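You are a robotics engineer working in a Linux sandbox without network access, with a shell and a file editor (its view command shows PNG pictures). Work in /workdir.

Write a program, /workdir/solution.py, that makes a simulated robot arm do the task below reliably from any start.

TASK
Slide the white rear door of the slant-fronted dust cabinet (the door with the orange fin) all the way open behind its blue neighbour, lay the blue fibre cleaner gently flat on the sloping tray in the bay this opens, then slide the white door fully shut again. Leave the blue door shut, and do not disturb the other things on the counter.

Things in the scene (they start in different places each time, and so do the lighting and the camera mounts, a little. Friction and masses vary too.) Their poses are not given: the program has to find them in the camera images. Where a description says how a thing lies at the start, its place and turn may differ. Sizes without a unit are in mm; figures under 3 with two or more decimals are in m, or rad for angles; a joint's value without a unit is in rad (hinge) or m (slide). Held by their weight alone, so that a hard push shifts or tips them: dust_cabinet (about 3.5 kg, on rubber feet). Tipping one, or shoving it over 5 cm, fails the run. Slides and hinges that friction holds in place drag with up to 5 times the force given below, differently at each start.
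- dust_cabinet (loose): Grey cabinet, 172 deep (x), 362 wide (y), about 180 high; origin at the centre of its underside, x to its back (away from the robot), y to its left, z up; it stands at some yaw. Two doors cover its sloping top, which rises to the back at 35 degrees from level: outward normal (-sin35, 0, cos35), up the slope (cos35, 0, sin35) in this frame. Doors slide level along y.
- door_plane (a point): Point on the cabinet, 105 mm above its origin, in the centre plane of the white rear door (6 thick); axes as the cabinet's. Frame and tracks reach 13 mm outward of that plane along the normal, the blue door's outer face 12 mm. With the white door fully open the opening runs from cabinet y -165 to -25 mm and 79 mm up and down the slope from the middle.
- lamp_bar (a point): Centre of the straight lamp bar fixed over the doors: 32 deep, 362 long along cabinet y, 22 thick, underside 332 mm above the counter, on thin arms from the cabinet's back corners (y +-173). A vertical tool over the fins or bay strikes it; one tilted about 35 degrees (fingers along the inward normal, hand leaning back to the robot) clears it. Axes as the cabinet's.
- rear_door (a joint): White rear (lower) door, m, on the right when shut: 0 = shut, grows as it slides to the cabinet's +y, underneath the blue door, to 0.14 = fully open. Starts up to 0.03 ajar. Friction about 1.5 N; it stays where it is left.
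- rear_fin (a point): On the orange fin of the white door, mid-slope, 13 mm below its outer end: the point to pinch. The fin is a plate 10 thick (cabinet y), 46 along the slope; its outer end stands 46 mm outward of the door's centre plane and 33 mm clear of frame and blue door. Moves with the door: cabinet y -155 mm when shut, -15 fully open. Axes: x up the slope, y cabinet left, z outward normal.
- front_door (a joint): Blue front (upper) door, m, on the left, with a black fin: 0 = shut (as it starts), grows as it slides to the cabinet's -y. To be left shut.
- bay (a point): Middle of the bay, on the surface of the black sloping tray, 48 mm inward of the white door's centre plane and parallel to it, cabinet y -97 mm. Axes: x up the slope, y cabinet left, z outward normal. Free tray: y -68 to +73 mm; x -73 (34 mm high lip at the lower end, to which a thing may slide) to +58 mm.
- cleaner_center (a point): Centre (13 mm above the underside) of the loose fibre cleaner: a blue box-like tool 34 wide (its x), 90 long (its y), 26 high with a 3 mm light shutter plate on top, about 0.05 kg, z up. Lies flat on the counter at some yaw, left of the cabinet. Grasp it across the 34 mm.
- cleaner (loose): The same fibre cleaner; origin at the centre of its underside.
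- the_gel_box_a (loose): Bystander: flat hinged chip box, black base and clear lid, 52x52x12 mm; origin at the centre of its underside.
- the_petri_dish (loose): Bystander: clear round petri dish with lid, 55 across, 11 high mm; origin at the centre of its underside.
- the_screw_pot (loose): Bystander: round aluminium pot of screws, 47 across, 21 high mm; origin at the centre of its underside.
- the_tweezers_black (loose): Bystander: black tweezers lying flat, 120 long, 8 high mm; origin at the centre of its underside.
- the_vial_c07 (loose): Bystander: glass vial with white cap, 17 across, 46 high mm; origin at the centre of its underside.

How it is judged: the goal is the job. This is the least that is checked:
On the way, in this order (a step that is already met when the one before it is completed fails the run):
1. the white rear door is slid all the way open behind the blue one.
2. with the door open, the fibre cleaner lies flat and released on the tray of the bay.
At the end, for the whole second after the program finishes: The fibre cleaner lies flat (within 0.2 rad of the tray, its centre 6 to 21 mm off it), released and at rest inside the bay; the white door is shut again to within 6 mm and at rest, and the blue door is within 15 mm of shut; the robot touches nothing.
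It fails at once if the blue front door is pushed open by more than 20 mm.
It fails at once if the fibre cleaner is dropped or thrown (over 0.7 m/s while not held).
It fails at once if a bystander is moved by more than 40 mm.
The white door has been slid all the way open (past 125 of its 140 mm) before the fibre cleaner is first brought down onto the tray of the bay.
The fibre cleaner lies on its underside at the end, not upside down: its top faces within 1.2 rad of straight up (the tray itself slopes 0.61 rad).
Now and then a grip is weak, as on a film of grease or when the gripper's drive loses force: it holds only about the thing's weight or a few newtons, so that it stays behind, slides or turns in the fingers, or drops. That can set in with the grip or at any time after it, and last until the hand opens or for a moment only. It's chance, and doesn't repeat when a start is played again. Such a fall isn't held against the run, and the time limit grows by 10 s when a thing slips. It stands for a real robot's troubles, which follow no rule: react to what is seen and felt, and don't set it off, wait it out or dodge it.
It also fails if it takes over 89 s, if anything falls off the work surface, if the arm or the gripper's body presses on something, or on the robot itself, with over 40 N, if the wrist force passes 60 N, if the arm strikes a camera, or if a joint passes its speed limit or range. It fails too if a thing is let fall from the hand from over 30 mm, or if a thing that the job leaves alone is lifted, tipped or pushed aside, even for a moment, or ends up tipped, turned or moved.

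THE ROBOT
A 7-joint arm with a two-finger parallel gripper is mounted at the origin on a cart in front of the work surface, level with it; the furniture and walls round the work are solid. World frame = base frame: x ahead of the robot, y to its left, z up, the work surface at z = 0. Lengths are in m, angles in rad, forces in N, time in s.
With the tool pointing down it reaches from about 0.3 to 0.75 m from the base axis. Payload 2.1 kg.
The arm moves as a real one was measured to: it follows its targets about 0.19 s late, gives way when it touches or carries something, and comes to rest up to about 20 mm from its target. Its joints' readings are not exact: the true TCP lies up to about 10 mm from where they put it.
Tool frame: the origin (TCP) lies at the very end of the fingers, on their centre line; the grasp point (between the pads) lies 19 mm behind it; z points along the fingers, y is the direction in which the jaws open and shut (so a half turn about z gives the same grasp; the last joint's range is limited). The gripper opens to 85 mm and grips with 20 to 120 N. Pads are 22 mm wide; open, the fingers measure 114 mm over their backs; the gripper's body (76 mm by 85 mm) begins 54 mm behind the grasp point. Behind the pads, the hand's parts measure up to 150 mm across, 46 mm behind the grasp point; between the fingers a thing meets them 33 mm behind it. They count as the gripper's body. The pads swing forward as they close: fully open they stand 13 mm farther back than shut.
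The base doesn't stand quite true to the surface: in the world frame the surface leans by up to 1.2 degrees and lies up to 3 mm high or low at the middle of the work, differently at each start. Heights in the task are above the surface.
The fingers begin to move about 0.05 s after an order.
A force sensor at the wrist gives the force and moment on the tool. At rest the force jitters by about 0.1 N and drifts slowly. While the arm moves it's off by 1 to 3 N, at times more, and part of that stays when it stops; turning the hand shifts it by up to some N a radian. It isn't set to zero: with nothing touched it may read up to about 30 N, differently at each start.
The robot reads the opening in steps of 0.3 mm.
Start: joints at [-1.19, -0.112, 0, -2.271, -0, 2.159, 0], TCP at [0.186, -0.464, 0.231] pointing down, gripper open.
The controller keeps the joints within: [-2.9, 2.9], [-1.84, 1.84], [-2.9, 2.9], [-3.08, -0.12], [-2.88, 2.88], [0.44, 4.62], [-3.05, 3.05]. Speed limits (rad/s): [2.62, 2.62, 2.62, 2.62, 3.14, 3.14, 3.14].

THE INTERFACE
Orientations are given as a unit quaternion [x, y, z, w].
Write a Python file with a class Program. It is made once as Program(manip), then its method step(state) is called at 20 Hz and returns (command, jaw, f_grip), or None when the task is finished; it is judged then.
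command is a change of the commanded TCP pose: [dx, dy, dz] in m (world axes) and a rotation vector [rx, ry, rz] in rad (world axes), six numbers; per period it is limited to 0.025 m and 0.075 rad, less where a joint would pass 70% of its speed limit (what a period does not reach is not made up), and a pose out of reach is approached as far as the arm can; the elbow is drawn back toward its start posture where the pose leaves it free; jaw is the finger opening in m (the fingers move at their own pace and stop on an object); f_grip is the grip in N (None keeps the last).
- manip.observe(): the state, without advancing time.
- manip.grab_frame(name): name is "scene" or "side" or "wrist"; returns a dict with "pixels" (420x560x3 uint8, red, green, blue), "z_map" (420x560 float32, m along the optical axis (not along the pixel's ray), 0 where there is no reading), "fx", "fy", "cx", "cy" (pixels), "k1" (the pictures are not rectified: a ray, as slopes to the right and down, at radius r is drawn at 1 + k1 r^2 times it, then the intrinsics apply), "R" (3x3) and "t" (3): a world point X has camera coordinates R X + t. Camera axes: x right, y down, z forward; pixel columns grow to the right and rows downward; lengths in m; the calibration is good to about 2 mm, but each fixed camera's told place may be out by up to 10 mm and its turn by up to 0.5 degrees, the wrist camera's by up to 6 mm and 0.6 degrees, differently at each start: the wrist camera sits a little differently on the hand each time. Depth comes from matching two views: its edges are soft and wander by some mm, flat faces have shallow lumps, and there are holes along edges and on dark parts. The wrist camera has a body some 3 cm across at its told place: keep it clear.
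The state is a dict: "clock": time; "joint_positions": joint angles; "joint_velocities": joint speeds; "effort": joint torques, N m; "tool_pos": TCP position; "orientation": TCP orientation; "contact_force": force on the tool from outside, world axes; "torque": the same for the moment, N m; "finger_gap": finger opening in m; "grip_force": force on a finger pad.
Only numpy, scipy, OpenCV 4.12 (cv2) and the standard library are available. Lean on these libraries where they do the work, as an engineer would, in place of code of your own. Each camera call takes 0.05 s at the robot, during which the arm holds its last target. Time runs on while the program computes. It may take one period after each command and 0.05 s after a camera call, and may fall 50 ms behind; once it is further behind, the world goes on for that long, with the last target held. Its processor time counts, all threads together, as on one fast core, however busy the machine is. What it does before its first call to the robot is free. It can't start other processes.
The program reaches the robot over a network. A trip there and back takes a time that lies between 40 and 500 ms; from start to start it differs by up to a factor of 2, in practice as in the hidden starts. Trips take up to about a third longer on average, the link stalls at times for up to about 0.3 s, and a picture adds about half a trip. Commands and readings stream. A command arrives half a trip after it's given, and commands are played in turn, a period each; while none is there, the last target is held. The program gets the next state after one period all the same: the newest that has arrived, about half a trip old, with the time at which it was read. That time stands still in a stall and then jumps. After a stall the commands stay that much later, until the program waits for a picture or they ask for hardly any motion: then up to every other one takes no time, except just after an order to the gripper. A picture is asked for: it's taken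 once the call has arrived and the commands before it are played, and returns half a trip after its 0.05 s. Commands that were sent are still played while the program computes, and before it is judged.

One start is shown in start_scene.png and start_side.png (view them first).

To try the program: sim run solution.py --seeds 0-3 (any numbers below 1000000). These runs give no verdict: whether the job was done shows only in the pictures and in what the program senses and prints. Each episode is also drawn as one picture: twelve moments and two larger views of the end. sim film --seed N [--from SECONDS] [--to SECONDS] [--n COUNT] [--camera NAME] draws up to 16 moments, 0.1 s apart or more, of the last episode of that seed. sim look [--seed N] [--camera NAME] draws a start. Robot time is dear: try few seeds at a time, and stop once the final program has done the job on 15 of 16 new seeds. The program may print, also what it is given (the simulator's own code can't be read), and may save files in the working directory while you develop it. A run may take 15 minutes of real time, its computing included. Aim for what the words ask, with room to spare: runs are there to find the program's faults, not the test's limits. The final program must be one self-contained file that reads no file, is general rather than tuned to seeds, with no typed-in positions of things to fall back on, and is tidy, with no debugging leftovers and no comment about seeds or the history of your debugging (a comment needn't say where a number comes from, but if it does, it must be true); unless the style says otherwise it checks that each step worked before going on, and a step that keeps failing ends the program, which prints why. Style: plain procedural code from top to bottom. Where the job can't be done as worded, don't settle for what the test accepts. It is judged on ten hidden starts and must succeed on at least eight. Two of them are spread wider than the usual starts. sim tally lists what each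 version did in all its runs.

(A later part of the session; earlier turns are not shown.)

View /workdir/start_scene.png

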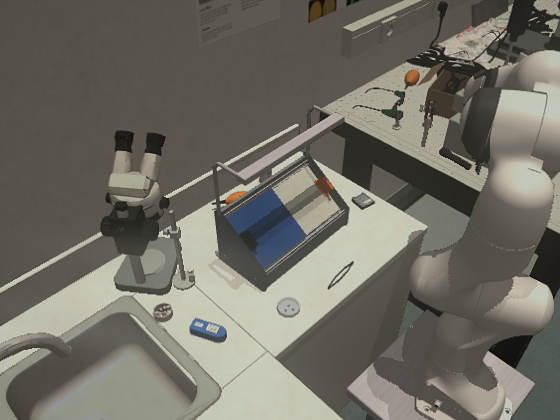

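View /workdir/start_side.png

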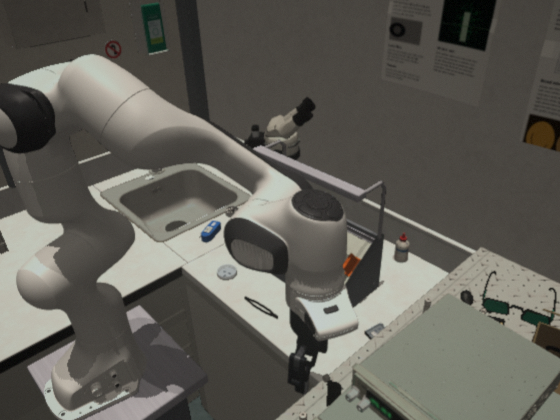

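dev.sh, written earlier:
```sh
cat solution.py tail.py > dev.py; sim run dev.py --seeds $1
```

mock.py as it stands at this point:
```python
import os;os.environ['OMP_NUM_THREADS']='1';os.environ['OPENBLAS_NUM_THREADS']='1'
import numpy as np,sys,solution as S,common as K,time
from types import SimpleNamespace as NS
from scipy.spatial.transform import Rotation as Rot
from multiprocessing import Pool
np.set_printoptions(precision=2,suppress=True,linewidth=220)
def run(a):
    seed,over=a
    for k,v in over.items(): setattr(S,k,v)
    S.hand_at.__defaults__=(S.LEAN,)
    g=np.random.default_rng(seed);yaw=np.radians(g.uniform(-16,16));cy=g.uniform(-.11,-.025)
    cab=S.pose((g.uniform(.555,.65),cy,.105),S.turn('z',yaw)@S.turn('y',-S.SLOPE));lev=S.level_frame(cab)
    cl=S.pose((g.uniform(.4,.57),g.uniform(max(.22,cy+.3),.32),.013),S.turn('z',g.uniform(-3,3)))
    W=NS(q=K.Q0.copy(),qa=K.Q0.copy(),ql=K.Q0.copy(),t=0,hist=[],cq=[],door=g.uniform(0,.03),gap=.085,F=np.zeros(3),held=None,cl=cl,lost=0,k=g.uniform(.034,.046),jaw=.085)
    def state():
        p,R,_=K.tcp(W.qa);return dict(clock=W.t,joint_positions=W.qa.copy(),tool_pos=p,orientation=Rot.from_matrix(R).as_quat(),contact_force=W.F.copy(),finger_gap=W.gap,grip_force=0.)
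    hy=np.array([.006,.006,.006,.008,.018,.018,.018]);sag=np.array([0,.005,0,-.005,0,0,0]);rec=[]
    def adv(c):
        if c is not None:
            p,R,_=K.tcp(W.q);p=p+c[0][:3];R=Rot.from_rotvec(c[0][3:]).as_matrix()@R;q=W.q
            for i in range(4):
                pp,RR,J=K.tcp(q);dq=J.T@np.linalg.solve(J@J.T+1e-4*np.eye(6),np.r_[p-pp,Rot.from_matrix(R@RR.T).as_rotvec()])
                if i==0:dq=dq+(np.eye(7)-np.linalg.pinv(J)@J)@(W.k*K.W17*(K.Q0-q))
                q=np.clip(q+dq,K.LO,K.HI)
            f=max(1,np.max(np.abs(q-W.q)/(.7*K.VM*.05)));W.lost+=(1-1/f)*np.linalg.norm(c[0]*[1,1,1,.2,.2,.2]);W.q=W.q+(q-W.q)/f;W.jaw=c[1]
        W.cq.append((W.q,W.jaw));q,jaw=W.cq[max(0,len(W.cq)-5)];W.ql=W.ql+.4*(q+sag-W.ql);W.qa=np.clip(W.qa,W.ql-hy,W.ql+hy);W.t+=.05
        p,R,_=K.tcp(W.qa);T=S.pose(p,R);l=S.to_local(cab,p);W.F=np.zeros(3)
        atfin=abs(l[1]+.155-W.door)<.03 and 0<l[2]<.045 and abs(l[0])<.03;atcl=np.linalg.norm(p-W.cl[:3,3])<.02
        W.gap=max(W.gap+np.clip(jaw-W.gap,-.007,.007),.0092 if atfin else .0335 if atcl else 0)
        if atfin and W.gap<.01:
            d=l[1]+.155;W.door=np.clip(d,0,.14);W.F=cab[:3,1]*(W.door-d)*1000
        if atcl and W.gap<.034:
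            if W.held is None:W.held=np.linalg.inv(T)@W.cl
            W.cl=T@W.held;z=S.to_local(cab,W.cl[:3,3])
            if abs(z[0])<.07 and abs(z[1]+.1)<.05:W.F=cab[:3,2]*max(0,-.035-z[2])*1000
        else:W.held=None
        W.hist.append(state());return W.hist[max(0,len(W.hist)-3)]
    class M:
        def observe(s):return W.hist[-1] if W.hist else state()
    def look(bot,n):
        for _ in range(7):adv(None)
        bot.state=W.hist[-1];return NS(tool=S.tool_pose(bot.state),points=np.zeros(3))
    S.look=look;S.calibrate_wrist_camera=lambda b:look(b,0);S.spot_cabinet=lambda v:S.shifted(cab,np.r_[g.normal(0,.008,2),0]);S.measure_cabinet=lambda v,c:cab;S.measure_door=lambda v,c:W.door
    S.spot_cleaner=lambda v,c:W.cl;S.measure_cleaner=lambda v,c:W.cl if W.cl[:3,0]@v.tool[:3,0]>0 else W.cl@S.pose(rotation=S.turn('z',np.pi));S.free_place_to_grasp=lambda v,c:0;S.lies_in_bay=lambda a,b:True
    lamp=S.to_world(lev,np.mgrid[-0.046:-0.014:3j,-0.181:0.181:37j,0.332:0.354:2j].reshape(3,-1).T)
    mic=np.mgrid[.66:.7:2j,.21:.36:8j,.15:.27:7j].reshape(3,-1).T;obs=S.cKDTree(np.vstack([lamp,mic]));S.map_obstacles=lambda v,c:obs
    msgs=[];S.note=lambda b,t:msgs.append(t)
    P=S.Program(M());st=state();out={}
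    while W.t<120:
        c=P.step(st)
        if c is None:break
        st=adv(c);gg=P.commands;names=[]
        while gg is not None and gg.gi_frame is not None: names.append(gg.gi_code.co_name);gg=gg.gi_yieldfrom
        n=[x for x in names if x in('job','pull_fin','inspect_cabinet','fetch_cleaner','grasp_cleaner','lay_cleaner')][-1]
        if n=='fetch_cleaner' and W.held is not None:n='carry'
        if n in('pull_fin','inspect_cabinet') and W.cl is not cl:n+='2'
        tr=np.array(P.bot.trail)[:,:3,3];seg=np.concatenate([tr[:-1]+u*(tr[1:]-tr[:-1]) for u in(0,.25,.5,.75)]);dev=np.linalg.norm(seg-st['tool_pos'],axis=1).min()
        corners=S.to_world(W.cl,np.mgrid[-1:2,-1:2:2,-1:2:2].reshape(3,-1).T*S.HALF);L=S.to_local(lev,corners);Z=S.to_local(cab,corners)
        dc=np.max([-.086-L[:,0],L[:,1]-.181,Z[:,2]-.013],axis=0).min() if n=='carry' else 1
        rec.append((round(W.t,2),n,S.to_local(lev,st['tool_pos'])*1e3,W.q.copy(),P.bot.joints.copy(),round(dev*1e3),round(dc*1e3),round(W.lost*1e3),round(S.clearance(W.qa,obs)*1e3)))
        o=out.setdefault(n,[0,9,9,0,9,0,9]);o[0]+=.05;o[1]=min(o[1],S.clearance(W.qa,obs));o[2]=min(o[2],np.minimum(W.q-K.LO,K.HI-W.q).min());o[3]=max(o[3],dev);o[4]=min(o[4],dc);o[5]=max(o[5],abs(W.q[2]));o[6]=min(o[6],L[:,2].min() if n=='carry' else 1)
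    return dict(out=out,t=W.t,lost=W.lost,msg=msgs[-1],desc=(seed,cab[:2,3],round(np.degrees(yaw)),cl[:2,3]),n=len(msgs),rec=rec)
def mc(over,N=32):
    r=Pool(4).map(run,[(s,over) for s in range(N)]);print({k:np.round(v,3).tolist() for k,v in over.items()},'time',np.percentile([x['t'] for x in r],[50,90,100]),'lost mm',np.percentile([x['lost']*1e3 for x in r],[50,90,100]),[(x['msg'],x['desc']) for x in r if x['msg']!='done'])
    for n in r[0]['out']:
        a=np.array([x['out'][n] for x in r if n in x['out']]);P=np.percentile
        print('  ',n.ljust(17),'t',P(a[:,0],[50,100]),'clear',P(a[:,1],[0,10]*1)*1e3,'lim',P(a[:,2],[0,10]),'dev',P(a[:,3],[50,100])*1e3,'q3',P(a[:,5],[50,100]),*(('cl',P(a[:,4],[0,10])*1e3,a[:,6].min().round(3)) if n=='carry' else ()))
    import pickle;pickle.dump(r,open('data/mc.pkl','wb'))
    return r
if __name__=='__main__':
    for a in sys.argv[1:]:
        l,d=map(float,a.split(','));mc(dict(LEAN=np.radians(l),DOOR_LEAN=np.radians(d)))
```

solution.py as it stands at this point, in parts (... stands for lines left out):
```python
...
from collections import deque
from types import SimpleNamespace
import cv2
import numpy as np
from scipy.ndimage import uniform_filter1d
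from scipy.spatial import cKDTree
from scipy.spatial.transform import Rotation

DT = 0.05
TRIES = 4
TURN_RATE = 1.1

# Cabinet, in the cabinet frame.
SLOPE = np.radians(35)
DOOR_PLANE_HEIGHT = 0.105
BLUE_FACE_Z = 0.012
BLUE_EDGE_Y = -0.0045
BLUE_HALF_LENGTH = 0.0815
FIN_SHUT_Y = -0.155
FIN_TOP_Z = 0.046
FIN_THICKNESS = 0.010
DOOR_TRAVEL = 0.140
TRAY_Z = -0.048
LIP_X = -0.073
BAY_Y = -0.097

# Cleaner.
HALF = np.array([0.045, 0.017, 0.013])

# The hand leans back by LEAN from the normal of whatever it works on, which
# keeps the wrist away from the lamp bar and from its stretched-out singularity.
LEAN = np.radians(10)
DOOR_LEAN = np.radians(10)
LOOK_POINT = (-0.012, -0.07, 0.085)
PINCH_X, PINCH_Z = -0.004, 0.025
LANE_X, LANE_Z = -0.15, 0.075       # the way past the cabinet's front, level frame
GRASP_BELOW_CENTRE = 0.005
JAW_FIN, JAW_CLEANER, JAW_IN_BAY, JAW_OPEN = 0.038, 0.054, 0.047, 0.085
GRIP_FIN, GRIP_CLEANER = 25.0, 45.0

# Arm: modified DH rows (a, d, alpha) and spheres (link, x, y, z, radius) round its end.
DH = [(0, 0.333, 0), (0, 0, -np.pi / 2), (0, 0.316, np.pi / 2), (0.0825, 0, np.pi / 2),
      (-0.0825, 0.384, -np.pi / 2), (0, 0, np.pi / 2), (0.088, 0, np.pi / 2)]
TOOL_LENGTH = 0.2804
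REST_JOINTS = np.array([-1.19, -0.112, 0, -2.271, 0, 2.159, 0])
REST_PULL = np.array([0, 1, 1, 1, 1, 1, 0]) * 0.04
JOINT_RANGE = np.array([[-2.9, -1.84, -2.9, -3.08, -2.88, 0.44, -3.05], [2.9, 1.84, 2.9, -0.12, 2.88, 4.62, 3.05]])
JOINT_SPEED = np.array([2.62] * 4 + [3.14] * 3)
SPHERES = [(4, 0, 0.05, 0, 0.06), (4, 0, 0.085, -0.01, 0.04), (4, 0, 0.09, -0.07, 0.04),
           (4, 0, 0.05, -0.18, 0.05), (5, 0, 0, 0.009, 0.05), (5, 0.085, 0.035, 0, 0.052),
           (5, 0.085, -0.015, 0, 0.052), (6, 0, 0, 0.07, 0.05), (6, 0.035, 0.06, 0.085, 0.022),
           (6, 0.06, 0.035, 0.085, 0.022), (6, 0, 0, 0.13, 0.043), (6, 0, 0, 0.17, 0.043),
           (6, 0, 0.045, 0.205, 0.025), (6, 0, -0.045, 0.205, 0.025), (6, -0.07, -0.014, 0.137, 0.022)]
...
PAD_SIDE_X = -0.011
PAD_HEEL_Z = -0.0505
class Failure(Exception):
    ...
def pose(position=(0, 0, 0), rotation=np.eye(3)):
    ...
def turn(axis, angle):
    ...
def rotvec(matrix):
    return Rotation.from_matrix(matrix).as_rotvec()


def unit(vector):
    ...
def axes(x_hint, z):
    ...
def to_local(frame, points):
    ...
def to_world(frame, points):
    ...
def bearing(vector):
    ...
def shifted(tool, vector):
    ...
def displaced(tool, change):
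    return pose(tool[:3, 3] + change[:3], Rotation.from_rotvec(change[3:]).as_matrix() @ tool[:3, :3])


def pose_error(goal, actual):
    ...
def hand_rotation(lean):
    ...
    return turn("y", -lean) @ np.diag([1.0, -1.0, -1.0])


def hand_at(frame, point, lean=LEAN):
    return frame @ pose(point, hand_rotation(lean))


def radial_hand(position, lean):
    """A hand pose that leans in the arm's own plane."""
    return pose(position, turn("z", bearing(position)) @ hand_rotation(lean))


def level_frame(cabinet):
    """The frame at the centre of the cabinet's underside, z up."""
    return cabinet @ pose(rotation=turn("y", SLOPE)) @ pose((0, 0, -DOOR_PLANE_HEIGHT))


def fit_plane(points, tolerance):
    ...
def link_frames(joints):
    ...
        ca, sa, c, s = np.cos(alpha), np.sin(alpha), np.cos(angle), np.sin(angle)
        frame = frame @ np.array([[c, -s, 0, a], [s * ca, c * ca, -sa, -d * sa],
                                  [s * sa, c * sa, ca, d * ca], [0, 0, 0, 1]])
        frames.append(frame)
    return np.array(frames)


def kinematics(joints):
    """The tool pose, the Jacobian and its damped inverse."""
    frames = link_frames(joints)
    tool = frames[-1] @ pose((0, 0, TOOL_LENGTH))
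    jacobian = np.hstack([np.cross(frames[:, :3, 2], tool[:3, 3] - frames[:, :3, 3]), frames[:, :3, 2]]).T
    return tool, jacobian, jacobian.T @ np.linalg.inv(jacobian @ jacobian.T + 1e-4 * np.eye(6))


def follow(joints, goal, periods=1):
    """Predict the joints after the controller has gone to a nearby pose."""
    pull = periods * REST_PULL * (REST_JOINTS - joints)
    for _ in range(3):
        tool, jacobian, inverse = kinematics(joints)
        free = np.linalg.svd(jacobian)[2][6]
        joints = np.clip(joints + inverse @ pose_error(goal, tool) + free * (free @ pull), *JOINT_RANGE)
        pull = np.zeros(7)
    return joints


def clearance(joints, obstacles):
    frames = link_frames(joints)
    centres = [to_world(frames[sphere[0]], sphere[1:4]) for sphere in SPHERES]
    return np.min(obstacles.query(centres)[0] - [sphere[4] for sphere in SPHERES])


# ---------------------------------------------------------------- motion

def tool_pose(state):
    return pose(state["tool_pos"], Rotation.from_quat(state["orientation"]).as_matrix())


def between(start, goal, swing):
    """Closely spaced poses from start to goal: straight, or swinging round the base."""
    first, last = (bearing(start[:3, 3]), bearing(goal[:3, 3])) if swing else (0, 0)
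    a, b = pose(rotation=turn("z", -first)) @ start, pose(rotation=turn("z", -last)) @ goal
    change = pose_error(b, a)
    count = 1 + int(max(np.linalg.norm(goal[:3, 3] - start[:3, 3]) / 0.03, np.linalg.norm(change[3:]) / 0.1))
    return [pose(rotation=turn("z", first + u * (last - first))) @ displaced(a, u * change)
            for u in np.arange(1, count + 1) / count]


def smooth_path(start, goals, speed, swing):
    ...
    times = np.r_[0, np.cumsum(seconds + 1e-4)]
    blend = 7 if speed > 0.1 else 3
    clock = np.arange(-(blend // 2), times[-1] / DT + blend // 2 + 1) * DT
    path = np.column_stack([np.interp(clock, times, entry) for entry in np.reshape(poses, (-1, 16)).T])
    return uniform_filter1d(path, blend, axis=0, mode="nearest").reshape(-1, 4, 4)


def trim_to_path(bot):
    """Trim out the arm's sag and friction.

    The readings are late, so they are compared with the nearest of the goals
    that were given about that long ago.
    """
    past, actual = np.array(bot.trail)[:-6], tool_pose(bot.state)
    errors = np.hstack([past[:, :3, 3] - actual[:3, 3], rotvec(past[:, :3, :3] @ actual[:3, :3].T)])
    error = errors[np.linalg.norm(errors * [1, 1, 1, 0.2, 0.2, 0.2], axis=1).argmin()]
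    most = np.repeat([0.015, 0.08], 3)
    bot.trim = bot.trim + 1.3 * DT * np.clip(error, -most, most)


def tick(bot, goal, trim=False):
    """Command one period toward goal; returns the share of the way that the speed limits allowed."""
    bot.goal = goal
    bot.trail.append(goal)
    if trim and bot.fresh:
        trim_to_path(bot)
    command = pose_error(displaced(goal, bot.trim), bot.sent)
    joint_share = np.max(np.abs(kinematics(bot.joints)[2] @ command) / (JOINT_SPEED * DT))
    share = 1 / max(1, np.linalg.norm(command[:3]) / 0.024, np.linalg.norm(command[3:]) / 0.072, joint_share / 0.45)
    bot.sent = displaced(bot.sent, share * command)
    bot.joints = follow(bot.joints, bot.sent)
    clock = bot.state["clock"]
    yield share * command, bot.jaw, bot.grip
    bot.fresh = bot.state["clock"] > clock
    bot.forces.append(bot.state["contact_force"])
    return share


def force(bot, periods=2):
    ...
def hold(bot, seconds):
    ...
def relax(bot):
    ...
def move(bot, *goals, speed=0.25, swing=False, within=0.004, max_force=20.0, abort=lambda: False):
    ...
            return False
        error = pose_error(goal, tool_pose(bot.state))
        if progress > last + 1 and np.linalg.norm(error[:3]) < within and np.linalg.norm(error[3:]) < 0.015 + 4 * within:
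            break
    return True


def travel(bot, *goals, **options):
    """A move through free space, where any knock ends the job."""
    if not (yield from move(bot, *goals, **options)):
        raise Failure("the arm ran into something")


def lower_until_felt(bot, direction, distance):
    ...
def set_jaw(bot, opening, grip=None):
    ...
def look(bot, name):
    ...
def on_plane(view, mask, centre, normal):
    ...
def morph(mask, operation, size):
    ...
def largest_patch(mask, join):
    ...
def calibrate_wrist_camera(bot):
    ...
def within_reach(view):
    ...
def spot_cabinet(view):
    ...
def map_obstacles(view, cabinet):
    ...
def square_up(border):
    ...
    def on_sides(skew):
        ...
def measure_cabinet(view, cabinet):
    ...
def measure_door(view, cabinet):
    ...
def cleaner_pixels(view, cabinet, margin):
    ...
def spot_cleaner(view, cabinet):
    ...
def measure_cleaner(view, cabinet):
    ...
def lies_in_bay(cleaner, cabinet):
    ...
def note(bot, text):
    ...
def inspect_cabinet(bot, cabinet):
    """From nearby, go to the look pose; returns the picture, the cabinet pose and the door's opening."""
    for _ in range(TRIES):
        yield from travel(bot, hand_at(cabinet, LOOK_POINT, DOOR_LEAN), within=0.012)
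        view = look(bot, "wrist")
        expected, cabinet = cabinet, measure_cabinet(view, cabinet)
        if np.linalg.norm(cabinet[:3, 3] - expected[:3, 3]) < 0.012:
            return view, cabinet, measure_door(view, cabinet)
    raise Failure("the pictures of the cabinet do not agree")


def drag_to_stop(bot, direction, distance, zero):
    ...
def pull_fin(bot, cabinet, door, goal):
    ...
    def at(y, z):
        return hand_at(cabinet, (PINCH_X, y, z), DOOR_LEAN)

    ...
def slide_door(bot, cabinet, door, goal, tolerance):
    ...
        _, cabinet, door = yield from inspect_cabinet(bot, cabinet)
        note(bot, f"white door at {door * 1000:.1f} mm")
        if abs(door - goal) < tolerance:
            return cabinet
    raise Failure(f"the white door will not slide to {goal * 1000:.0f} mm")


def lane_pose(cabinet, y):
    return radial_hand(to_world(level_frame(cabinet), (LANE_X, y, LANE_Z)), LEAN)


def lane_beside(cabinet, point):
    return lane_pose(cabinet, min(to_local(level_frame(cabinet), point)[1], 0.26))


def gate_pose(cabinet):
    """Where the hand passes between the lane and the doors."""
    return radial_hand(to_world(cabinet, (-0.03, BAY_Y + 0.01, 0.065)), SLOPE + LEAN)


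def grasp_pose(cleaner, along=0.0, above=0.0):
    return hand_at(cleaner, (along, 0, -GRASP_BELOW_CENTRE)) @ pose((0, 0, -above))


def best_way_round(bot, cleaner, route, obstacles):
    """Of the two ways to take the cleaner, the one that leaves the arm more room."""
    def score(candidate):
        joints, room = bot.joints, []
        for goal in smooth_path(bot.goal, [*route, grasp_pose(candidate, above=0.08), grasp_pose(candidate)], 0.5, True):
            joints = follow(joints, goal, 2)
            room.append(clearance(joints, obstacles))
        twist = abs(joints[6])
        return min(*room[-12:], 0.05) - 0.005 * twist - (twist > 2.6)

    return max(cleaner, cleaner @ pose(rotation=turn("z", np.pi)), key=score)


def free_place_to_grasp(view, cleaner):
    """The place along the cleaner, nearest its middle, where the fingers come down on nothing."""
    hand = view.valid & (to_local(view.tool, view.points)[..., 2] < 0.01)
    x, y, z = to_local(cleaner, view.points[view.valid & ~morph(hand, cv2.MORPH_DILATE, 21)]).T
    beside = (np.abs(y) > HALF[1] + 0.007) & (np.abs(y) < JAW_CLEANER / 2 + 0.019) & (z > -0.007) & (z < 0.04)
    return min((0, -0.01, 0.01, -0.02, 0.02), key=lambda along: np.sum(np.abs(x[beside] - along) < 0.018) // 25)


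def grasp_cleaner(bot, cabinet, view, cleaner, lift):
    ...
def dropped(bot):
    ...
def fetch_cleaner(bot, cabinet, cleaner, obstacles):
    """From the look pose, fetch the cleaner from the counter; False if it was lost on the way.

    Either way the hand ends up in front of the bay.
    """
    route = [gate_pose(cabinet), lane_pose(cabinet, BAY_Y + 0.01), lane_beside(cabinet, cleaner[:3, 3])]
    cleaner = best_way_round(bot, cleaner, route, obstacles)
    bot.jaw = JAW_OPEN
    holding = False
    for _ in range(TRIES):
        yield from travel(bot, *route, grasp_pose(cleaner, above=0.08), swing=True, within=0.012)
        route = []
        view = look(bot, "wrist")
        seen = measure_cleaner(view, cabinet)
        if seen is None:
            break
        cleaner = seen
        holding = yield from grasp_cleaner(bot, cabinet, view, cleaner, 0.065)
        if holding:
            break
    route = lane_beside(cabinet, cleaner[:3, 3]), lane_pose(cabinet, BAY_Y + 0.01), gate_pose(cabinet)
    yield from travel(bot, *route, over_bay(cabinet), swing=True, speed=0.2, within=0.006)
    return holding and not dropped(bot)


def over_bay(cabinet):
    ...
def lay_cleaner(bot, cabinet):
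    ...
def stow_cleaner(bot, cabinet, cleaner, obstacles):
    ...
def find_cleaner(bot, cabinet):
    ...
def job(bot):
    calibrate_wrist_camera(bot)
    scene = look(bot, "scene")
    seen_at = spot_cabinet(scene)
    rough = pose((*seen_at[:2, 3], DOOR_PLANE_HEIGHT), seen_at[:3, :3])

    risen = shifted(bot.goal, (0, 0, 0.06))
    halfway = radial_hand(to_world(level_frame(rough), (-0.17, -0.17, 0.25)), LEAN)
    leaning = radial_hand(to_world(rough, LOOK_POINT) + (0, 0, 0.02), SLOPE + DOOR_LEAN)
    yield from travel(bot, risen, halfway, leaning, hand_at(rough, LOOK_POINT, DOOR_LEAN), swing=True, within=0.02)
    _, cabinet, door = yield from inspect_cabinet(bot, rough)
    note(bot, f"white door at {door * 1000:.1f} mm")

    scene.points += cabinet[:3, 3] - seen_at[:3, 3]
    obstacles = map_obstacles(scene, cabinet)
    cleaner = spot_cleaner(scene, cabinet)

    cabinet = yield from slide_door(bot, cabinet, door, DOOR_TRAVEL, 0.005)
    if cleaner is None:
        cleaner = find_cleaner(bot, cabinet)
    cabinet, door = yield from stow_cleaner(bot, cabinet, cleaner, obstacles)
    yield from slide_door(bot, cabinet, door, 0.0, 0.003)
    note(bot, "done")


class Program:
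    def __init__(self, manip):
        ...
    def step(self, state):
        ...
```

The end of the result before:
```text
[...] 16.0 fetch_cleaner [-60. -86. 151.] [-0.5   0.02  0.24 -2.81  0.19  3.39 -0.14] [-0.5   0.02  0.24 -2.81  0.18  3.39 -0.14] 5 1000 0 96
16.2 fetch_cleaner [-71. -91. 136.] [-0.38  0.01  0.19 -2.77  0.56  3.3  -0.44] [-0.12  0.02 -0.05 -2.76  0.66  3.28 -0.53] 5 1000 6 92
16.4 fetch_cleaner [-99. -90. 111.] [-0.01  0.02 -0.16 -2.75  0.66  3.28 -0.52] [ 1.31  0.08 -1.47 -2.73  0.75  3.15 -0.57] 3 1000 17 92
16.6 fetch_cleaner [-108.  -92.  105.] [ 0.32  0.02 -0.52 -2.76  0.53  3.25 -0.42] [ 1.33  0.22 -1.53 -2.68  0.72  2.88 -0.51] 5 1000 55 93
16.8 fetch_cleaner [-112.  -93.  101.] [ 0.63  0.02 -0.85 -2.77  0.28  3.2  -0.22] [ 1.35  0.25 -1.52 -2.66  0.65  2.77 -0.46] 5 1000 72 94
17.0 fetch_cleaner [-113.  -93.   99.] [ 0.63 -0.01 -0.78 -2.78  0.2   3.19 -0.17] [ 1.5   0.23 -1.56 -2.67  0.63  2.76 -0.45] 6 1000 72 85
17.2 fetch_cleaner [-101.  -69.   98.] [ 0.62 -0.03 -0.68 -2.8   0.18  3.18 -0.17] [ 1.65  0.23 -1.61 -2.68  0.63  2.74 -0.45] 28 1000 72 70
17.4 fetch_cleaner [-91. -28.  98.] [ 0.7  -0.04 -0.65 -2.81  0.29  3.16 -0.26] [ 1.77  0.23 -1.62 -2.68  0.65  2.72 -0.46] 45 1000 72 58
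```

```bash
cd /workdir; python3 - <<'E'
s=open('solution.py').read()
s=s.replace('''    return Rotation.from_matrix(matrix).as_rotvec()
''','''    return Rotation.from_matrix(matrix).as_rotvec()
''')
s=s.replace("Rotation.from_rotvec(change[3:]).as_matrix() @ tool[:3, :3])","cv2.Rodrigues(change[3:])[0] @ tool[:3, :3])")
a=s.index('def radial_hand');b=s.index('def level_frame')
s=s[:a]+s[b:]
a=s.index('def kinematics');b=s.index('def clearance')
s=s[:a]+'''def kinematics(joints):
    """The tool pose and the Jacobian."""
    frames = link_frames(joints)
    tool = frames[-1] @ pose((0, 0, TOOL_LENGTH))
    return tool, np.hstack([np.cross(frames[:, :3, 2], tool[:3, 3] - frames[:, :3, 3]), frames[:, :3, 2]]).T


def joint_change(jacobian, change):
    return jacobian.T @ np.linalg.solve(jacobian @ jacobian.T + 1e-4 * np.eye(6), change)


def follow(joints, goal, periods=1):
    """Predict the joints after the controller has gone toward a pose for some periods."""
    start, pull = joints, periods * REST_PULL * (REST_JOINTS - joints)
    for iteration in range(3):
        tool, jacobian = kinematics(joints)
        joints = joints + joint_change(jacobian, pose_error(goal, tool))
        if iteration == 0:
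            free = np.linalg.svd(jacobian)[2][6]
            joints += free * (free @ pull)
        joints = np.clip(joints, *JOINT_RANGE)
    return start + (joints - start) / max(1, np.max(np.abs(joints - start) / (0.7 * JOINT_SPEED * DT * periods)))


def upright_joints(position, lean):
    """Joints that put the hand at position, with the whole arm in one upright plane."""
    goal = pose(position, turn("z", bearing(position)) @ hand_rotation(lean))
    joints = np.array([bearing(position), 0.1, 0, -2.5, 0, 2.6 + lean, 0])
    for _ in range(6):
        tool, jacobian = kinematics(joints)
        joints += joint_change(jacobian, pose_error(goal, tool))
    return joints


'''+s[b:]
a=s.index('def between');b=s.index('def trim_to_path')
s=s[:a]+'''def smooth_path(knots, speed, turn_rate):
    """One row per period through knots of three lengths and three angles, with the corners rounded."""
    steps = np.diff(knots, axis=0)
    seconds = np.maximum(np.linalg.norm(steps[:, :3], axis=1) / speed, np.linalg.norm(steps[:, 3:], axis=1) / turn_rate)
    times = np.r_[0, np.cumsum(seconds + 1e-4)]
    blend = 7 if speed > 0.1 else 3
    clock = np.arange(-(blend // 2), times[-1] / DT + blend // 2 + 1) * DT
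    path = np.column_stack([np.interp(clock, times, entry) for entry in np.transpose(knots)])
    return uniform_filter1d(path, blend, axis=0, mode="nearest")


'''+s[b:]
s=s.replace('''    past, actual = np.array(bot.trail)[:-6]''','''    if not bot.fresh:
        return
    past, actual = np.array(bot.trail)[:-5]''')
s=s.replace('def tick(bot, goal, trim=False)','def tick(bot, goal)').replace('''    if trim and bot.fresh:
        trim_to_path(bot)
''','').replace('np.abs(kinematics(bot.joints)[2] @ command)','np.abs(joint_change(kinematics(bot.joints)[1], command))').replace('joint_share / 0.45','joint_share / 0.5')
a=s.index('def move(');b=s.index('def travel(')
s=s[:a]+'''def run_path(bot, path, to_goal, within, max_force, abort):
    """Play the path and settle at its end; False if a knock or abort() cut that short."""
    last, zero, progress = len(path) - 1, force(bot, 5), 1.0
    while progress < last + 40:
        trim_to_path(bot)
        goal = to_goal(np.array([np.interp(progress, np.arange(last + 1), entry) for entry in path.T]))
        progress += max((yield from tick(bot, goal)), 0.1)
        if np.linalg.norm(force(bot) - zero) > max_force or abort():
            relax(bot)
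            yield from hold(bot, 0.4)
            return False
        error = pose_error(goal, tool_pose(bot.state))
        if progress > last + 1 and np.linalg.norm(error[:3]) < within and np.linalg.norm(error[3:]) < 0.015 + 4 * within:
            break
    return True


def move(bot, *goals, speed=0.2, within=0.004, max_force=20.0, abort=lambda: False):
    """Go straight through the goal poses; False if a knock or abort() cut that short."""
    start = bot.goal
    path = smooth_path([np.zeros(6)] + [pose_error(goal, start) for goal in goals], speed, TURN_RATE)
    return (yield from run_path(bot, path, lambda row: displaced(start, row), within, max_force, abort))


def swing(bot, *stops, speed=0.25):
    """Go through (position, lean) stops with the hand in the arm's own plane.

    The leans that the cabinet needs lie beyond a singularity of the wrist, so
    the wrist joints are steered here and the hand's orientation follows from them.
    """
    def to_goal(row):
        tool, jacobian = kinematics(bot.joints)
        error = np.r_[row[:3] + bot.trim[:3] - tool[:3, 3], np.clip(row[3:] - bot.joints[4:], -0.08, 0.08)]
        joints = bot.joints + np.linalg.pinv(np.vstack([jacobian[:3], np.eye(7)[4:]])) @ error
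        return pose(row[:3], displaced(kinematics(joints)[0], -bot.trim)[:3, :3])

    knots = [np.r_[bot.goal[:3, 3], bot.joints[4:]]]
    knots += [np.r_[position, upright_joints(position, lean)[4:]] for position, lean in stops]
    if not (yield from run_path(bot, smooth_path(knots, speed, WRIST_RATE), to_goal, np.inf, 20.0, lambda: False)):
        raise Failure("the arm ran into something")


'''+s[b:]
s=s.replace('TURN_RATE = 1.1\n','TURN_RATE, WRIST_RATE = 1.1, 1.2\nGATE_LEAN = np.radians(48)\n')
a=s.index('def lane_pose');b=s.index('def grasp_pose')
s=s[:a]+'''def lane(cabinet, y):
    return to_world(level_frame(cabinet), (LANE_X, y, LANE_Z)), LEAN


def lane_beside(cabinet, point):
    return lane(cabinet, min(to_local(level_frame(cabinet), point)[1], 0.26))


def gate(cabinet):
    """Where the hand passes between the lane and the doors."""
    return to_world(cabinet, (-0.03, BAY_Y + 0.01, 0.065)), GATE_LEAN


'''+s[b:]
a=s.index('def best_way_round');b=s.index('def free_place')
s=s[:a]+'''def best_way_round(cleaner, stop, obstacles):
    """Of the two ways to take the cleaner from a stop in the lane, the one that leaves the arm more room."""
    def score(candidate):
        joints, room = upright_joints(*stop), []
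        start = kinematics(joints)[0]
        knots = [pose_error(goal, start) for goal in (start, grasp_pose(candidate, above=0.08), grasp_pose(candidate))]
        for row in smooth_path(knots, 0.5, 3.0):
            joints = follow(joints, displaced(start, row), 3)
            room.append(clearance(joints, obstacles))
        twist = abs(joints[6])
        return min(*room, 0.05) - 0.005 * twist - (twist > 2.6)

    return max(cleaner, cleaner @ pose(rotation=turn("z", np.pi)), key=score)


'''+s[b:]
s=s.replace('''    route = [gate_pose(cabinet), lane_pose(cabinet, BAY_Y + 0.01), lane_beside(cabinet, cleaner[:3, 3])]
    cleaner = best_way_round(bot, cleaner, route, obstacles)
    bot.jaw = JAW_OPEN
''','''    beside = lane_beside(cabinet, cleaner[:3, 3])
    cleaner = best_way_round(cleaner, beside, obstacles)
    bot.jaw = JAW_OPEN
    yield from swing(bot, gate(cabinet), lane(cabinet, BAY_Y + 0.01), beside)
''').replace('''        yield from travel(bot, *route, grasp_pose(cleaner, above=0.08), swing=True, within=0.012)
        route = []
''','''        yield from travel(bot, grasp_pose(cleaner, above=0.08), within=0.012)
''').replace('''    route = lane_beside(cabinet, cleaner[:3, 3]), lane_pose(cabinet, BAY_Y + 0.01), gate_pose(cabinet)
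    yield from travel(bot, *route, over_bay(cabinet), swing=True, speed=0.2, within=0.006)
''','''    yield from swing(bot, lane_beside(cabinet, cleaner[:3, 3]), lane(cabinet, BAY_Y + 0.01), gate(cabinet), speed=0.2)
    yield from travel(bot, over_bay(cabinet), within=0.008)
''')
a=s.index('    risen = ');b=s.index('    _, cabinet, door = yield from inspect_cabinet(bot, rough)')
s=s[:a]+'''    risen = bot.goal[:3, 3] + (0, 0, 0.06)
    halfway = to_world(level_frame(rough), (-0.17, -0.17, 0.25))
    yield from swing(bot, (risen, 0), (halfway, LEAN), (to_world(rough, (-0.02, -0.08, 0.09)), GATE_LEAN))
'''+s[b:]
open('solution.py','w').write(s)
s=open('mock.py').read()
s=s.replace("g.uniform(.034,.046)","g.uniform(.037,.043)").replace("l,d=map(float,a.split(','));mc(dict(LEAN=np.radians(l),DOOR_LEAN=np.radians(d)))","l,d,gl=map(float,a.split(','));mc(dict(LEAN=np.radians(l),DOOR_LEAN=np.radians(d),GATE_LEAN=np.radians(gl)))")
open('mock.py','w').write(s)
E
cat > mcd.py <<'E'
import pickle,numpy as np,sys
np.set_printoptions(precision=2,suppress=True,linewidth=220)
r=pickle.load(open('data/mc.pkl','rb'))
if len(sys.argv)==1:
  for x in r:
    v=(round(x['t']),round(x['lost']*1e3),min(l[8] for l in x['rec']),max(l[5] for l in x['rec']),min(l[6] for l in x['rec']), round(max(np.abs(l[3]-l[4]).max() for l in x['rec']),2))
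    if v[1]>10 or v[2]<30 or v[3]>20 or v[5]>.25:print(x['desc'],*v,'at',[l[0] for l in x['rec'] if l[7]>5][:1],min(x['rec'],key=lambda l:l[8])[0])
else:
    x=r[int(sys.argv[1])]
    for l in [l for l in x['rec'] if float(sys.argv[2])<l[0]<float(sys.argv[3])][::4]:print(l[0],l[1],l[2].round(),*l[3:])
E
time python3 mock.py 12,14,49; python3 mcd.py
```

```text
{'LEAN': 0.209, 'DOOR_LEAN': 0.244, 'GATE_LEAN': 0.855} time [46.05 47.61 48.45] lost mm [0. 0. 0.] []
   job               t [3.15 3.3 ] clear [61.76 72.55] lim [0.09 0.14] dev [ 8.6  11.37] q3 [0.33 0.36]
   inspect_cabinet   t [2.   2.65] clear [74.21 75.14] lim [0.11 0.16] dev [11.66 15.66] q3 [0.31 0.94]
   pull_fin          t [7.3 8.9] clear [52.72 56.83] lim [0.15 0.21] dev [12.29 15.84] q3 [0.43 0.76]
   fetch_cleaner     t [4.57 5.7 ] clear [56.94 62.4 ] lim [0.14 0.18] dev [ 9.06 14.06] q3 [0.36 0.93]
   grasp_cleaner     t [4.6 6.1] clear [58.41 73.92] lim [0.47 0.51] dev [14.52 15.38] q3 [0.2  0.38]
   carry             t [5.02 5.95] clear [59.39 65.71] lim [0.15 0.19] dev [10.47 18.73] q3 [0.28 0.37] cl [11.68 13.45] 0.058
   lay_cleaner       t [6.2 8. ] clear [68.07 68.89] lim [0.22 0.28] dev [12.55 15.18] q3 [0.51 1.09]
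   inspect_cabinet2  t [1.75 1.9 ] clear [75.72 76.54] lim [0.15 0.2 ] dev [12.55 14.19] q3 [0.64 1.31]
   pull_fin2         t [7.15 8.15] clear [55.31 56.24] lim [0.15 0.2 ] dev [13.97 15.66] q3 [0.64 1.23]

real	1m15.405s
user	4m43.421s
sys	0m0.448s
```

```bash
cd /workdir; python3 - <<'E'
s=open('solution.py').read()
s=s.replace('LEAN = np.radians(10)\nDOOR_LEAN = np.radians(10)\n','LEAN = np.radians(12)\n').replace('GATE_LEAN = np.radians(48)\n','').replace('GATE_LEAN','SLOPE + LEAN').replace(', DOOR_LEAN)',')')
s=s.replace('LANE_X, LANE_Z = -0.15, 0.075 ','LANE_X, LANE_Z = -0.157, 0.078')
open('solution.py','w').write(s)
E
grep -n "LEAN" solution.py | head -30; sh dev.sh 2-5
```

```text
38:# The hand leans back by LEAN from the normal of whatever it works on, which
40:LEAN = np.radians(12)
45:JAW_FIN, JAW_CLEANER, JAW_IN_BAY, JAW_OPEN = 0.038, 0.054, 0.047, 0.085
46:GRIP_FIN, GRIP_CLEANER = 25.0, 45.0
125:def hand_at(frame, point, lean=LEAN):
586:    return to_world(level_frame(cabinet), (LANE_X, y, LANE_Z)), LEAN
595:    return to_world(cabinet, (-0.03, BAY_Y + 0.01, 0.065)), SLOPE + LEAN
621:    beside = (np.abs(y) > HALF[1] + 0.007) & (np.abs(y) < JAW_CLEANER / 2 + 0.019) & (z > -0.007) & (z < 0.04)
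630:    bot.jaw = JAW_CLEANER
633:        gap = yield from set_jaw(bot, 0.0, GRIP_CLEANER)
646:        yield from set_jaw(bot, JAW_CLEANER)
695:    lean = np.clip(np.arctan2(in_hand[2, 0], in_hand[0, 0]), LEAN - 0.06, LEAN + 0.12)
742:    yield from swing(bot, (risen, 0), (halfway, LEAN), (to_world(rough, (-0.02, -0.08, 0.09)), SLOPE + LEAN))
seed 2: ran (49.73 s, 0.37 s of it while the program computed)
  peaks (forces smoothed over 0.04 s; joint_speed as a share of its limit): {'wrist_N': 8.15, 'joint_speed': 0.48}
  printed:
      5.3 s  white door at 18.4 mm
     13.7 s  white door at 140.5 mm
     24.4 s  cleaner lifted, 0.7 mm and 0.02 rad from its place in the hand
     33.6 s  tray felt -0.7 mm above where it was seen
     37.4 s  cleaner lies in the bay at [-27.4 -96.8 -35.1] mm
     48.3 s  white door at 0.8 mm
     48.3 s  done
    log 0183
seed 3: ran (48.34 s, 0.42 s of it while the program computed)
  peaks (forces smoothed over 0.04 s; joint_speed as a share of its limit): {'wrist_N': 9.71, 'joint_speed': 0.52}
  printed:
      4.8 s  white door at 23.5 mm
     14.1 s  white door at 141.0 mm
     24.1 s  cleaner lifted, 3.2 mm and 0.03 rad from its place in the hand
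     33.5 s  tray felt -0.9 mm above where it was seen
     36.7 s  cleaner lies in the bay at [-27.8 -98.2 -35.1] mm
     46.9 s  white door at 1.4 mm
     46.9 s  done
    log 2164
seed 4: ran (49.08 s, 0.48 s of it while the program computed)
  peaks (forces smoothed over 0.04 s; joint_speed as a share of its limit): {'wrist_N': 12.93, 'joint_speed': 0.51}
  printed:
      4.8 s  white door at 14.0 mm
     13.9 s  white door at 140.3 mm
     24.0 s  cleaner lifted, 4.7 mm and 0.01 rad from its place in the hand
     32.7 s  tray felt -0.5 mm above where it was seen
     36.3 s  cleaner lies in the bay at [-27.9 -97.8 -35.6] mm
     47.6 s  white door at -0.1 mm
     47.6 s  done
    log 5476
seed 5: ran (49.89 s, 0.33 s of it while the program computed)
  peaks (forces smoothed over 0.04 s; joint_speed as a share of its limit): {'wrist_N': 9.33, 'joint_speed': 0.51}
  printed:
      6.5 s  white door at 24.9 mm
     15.9 s  white door at 140.7 mm
     25.3 s  cleaner lifted, 2.5 mm and 0.01 rad from its place in the hand
     33.2 s  tray felt -0.7 mm above where it was seen
     36.7 s  cleaner lies in the bay at [-27.8 -97.8 -35.2] mm
     48.5 s  white door at 0.3 mm
     48.5 s  done
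    log 0965
seed 2 drawn, picture: /workdir/pics/film_15_2.png
seed 3 drawn, picture: /workdir/pics/film_15_3.png
seed 4 drawn, picture: /workdir/pics/film_15_4.png
seed 5 drawn, picture: /workdir/pics/film_15_5.png
4 run
```

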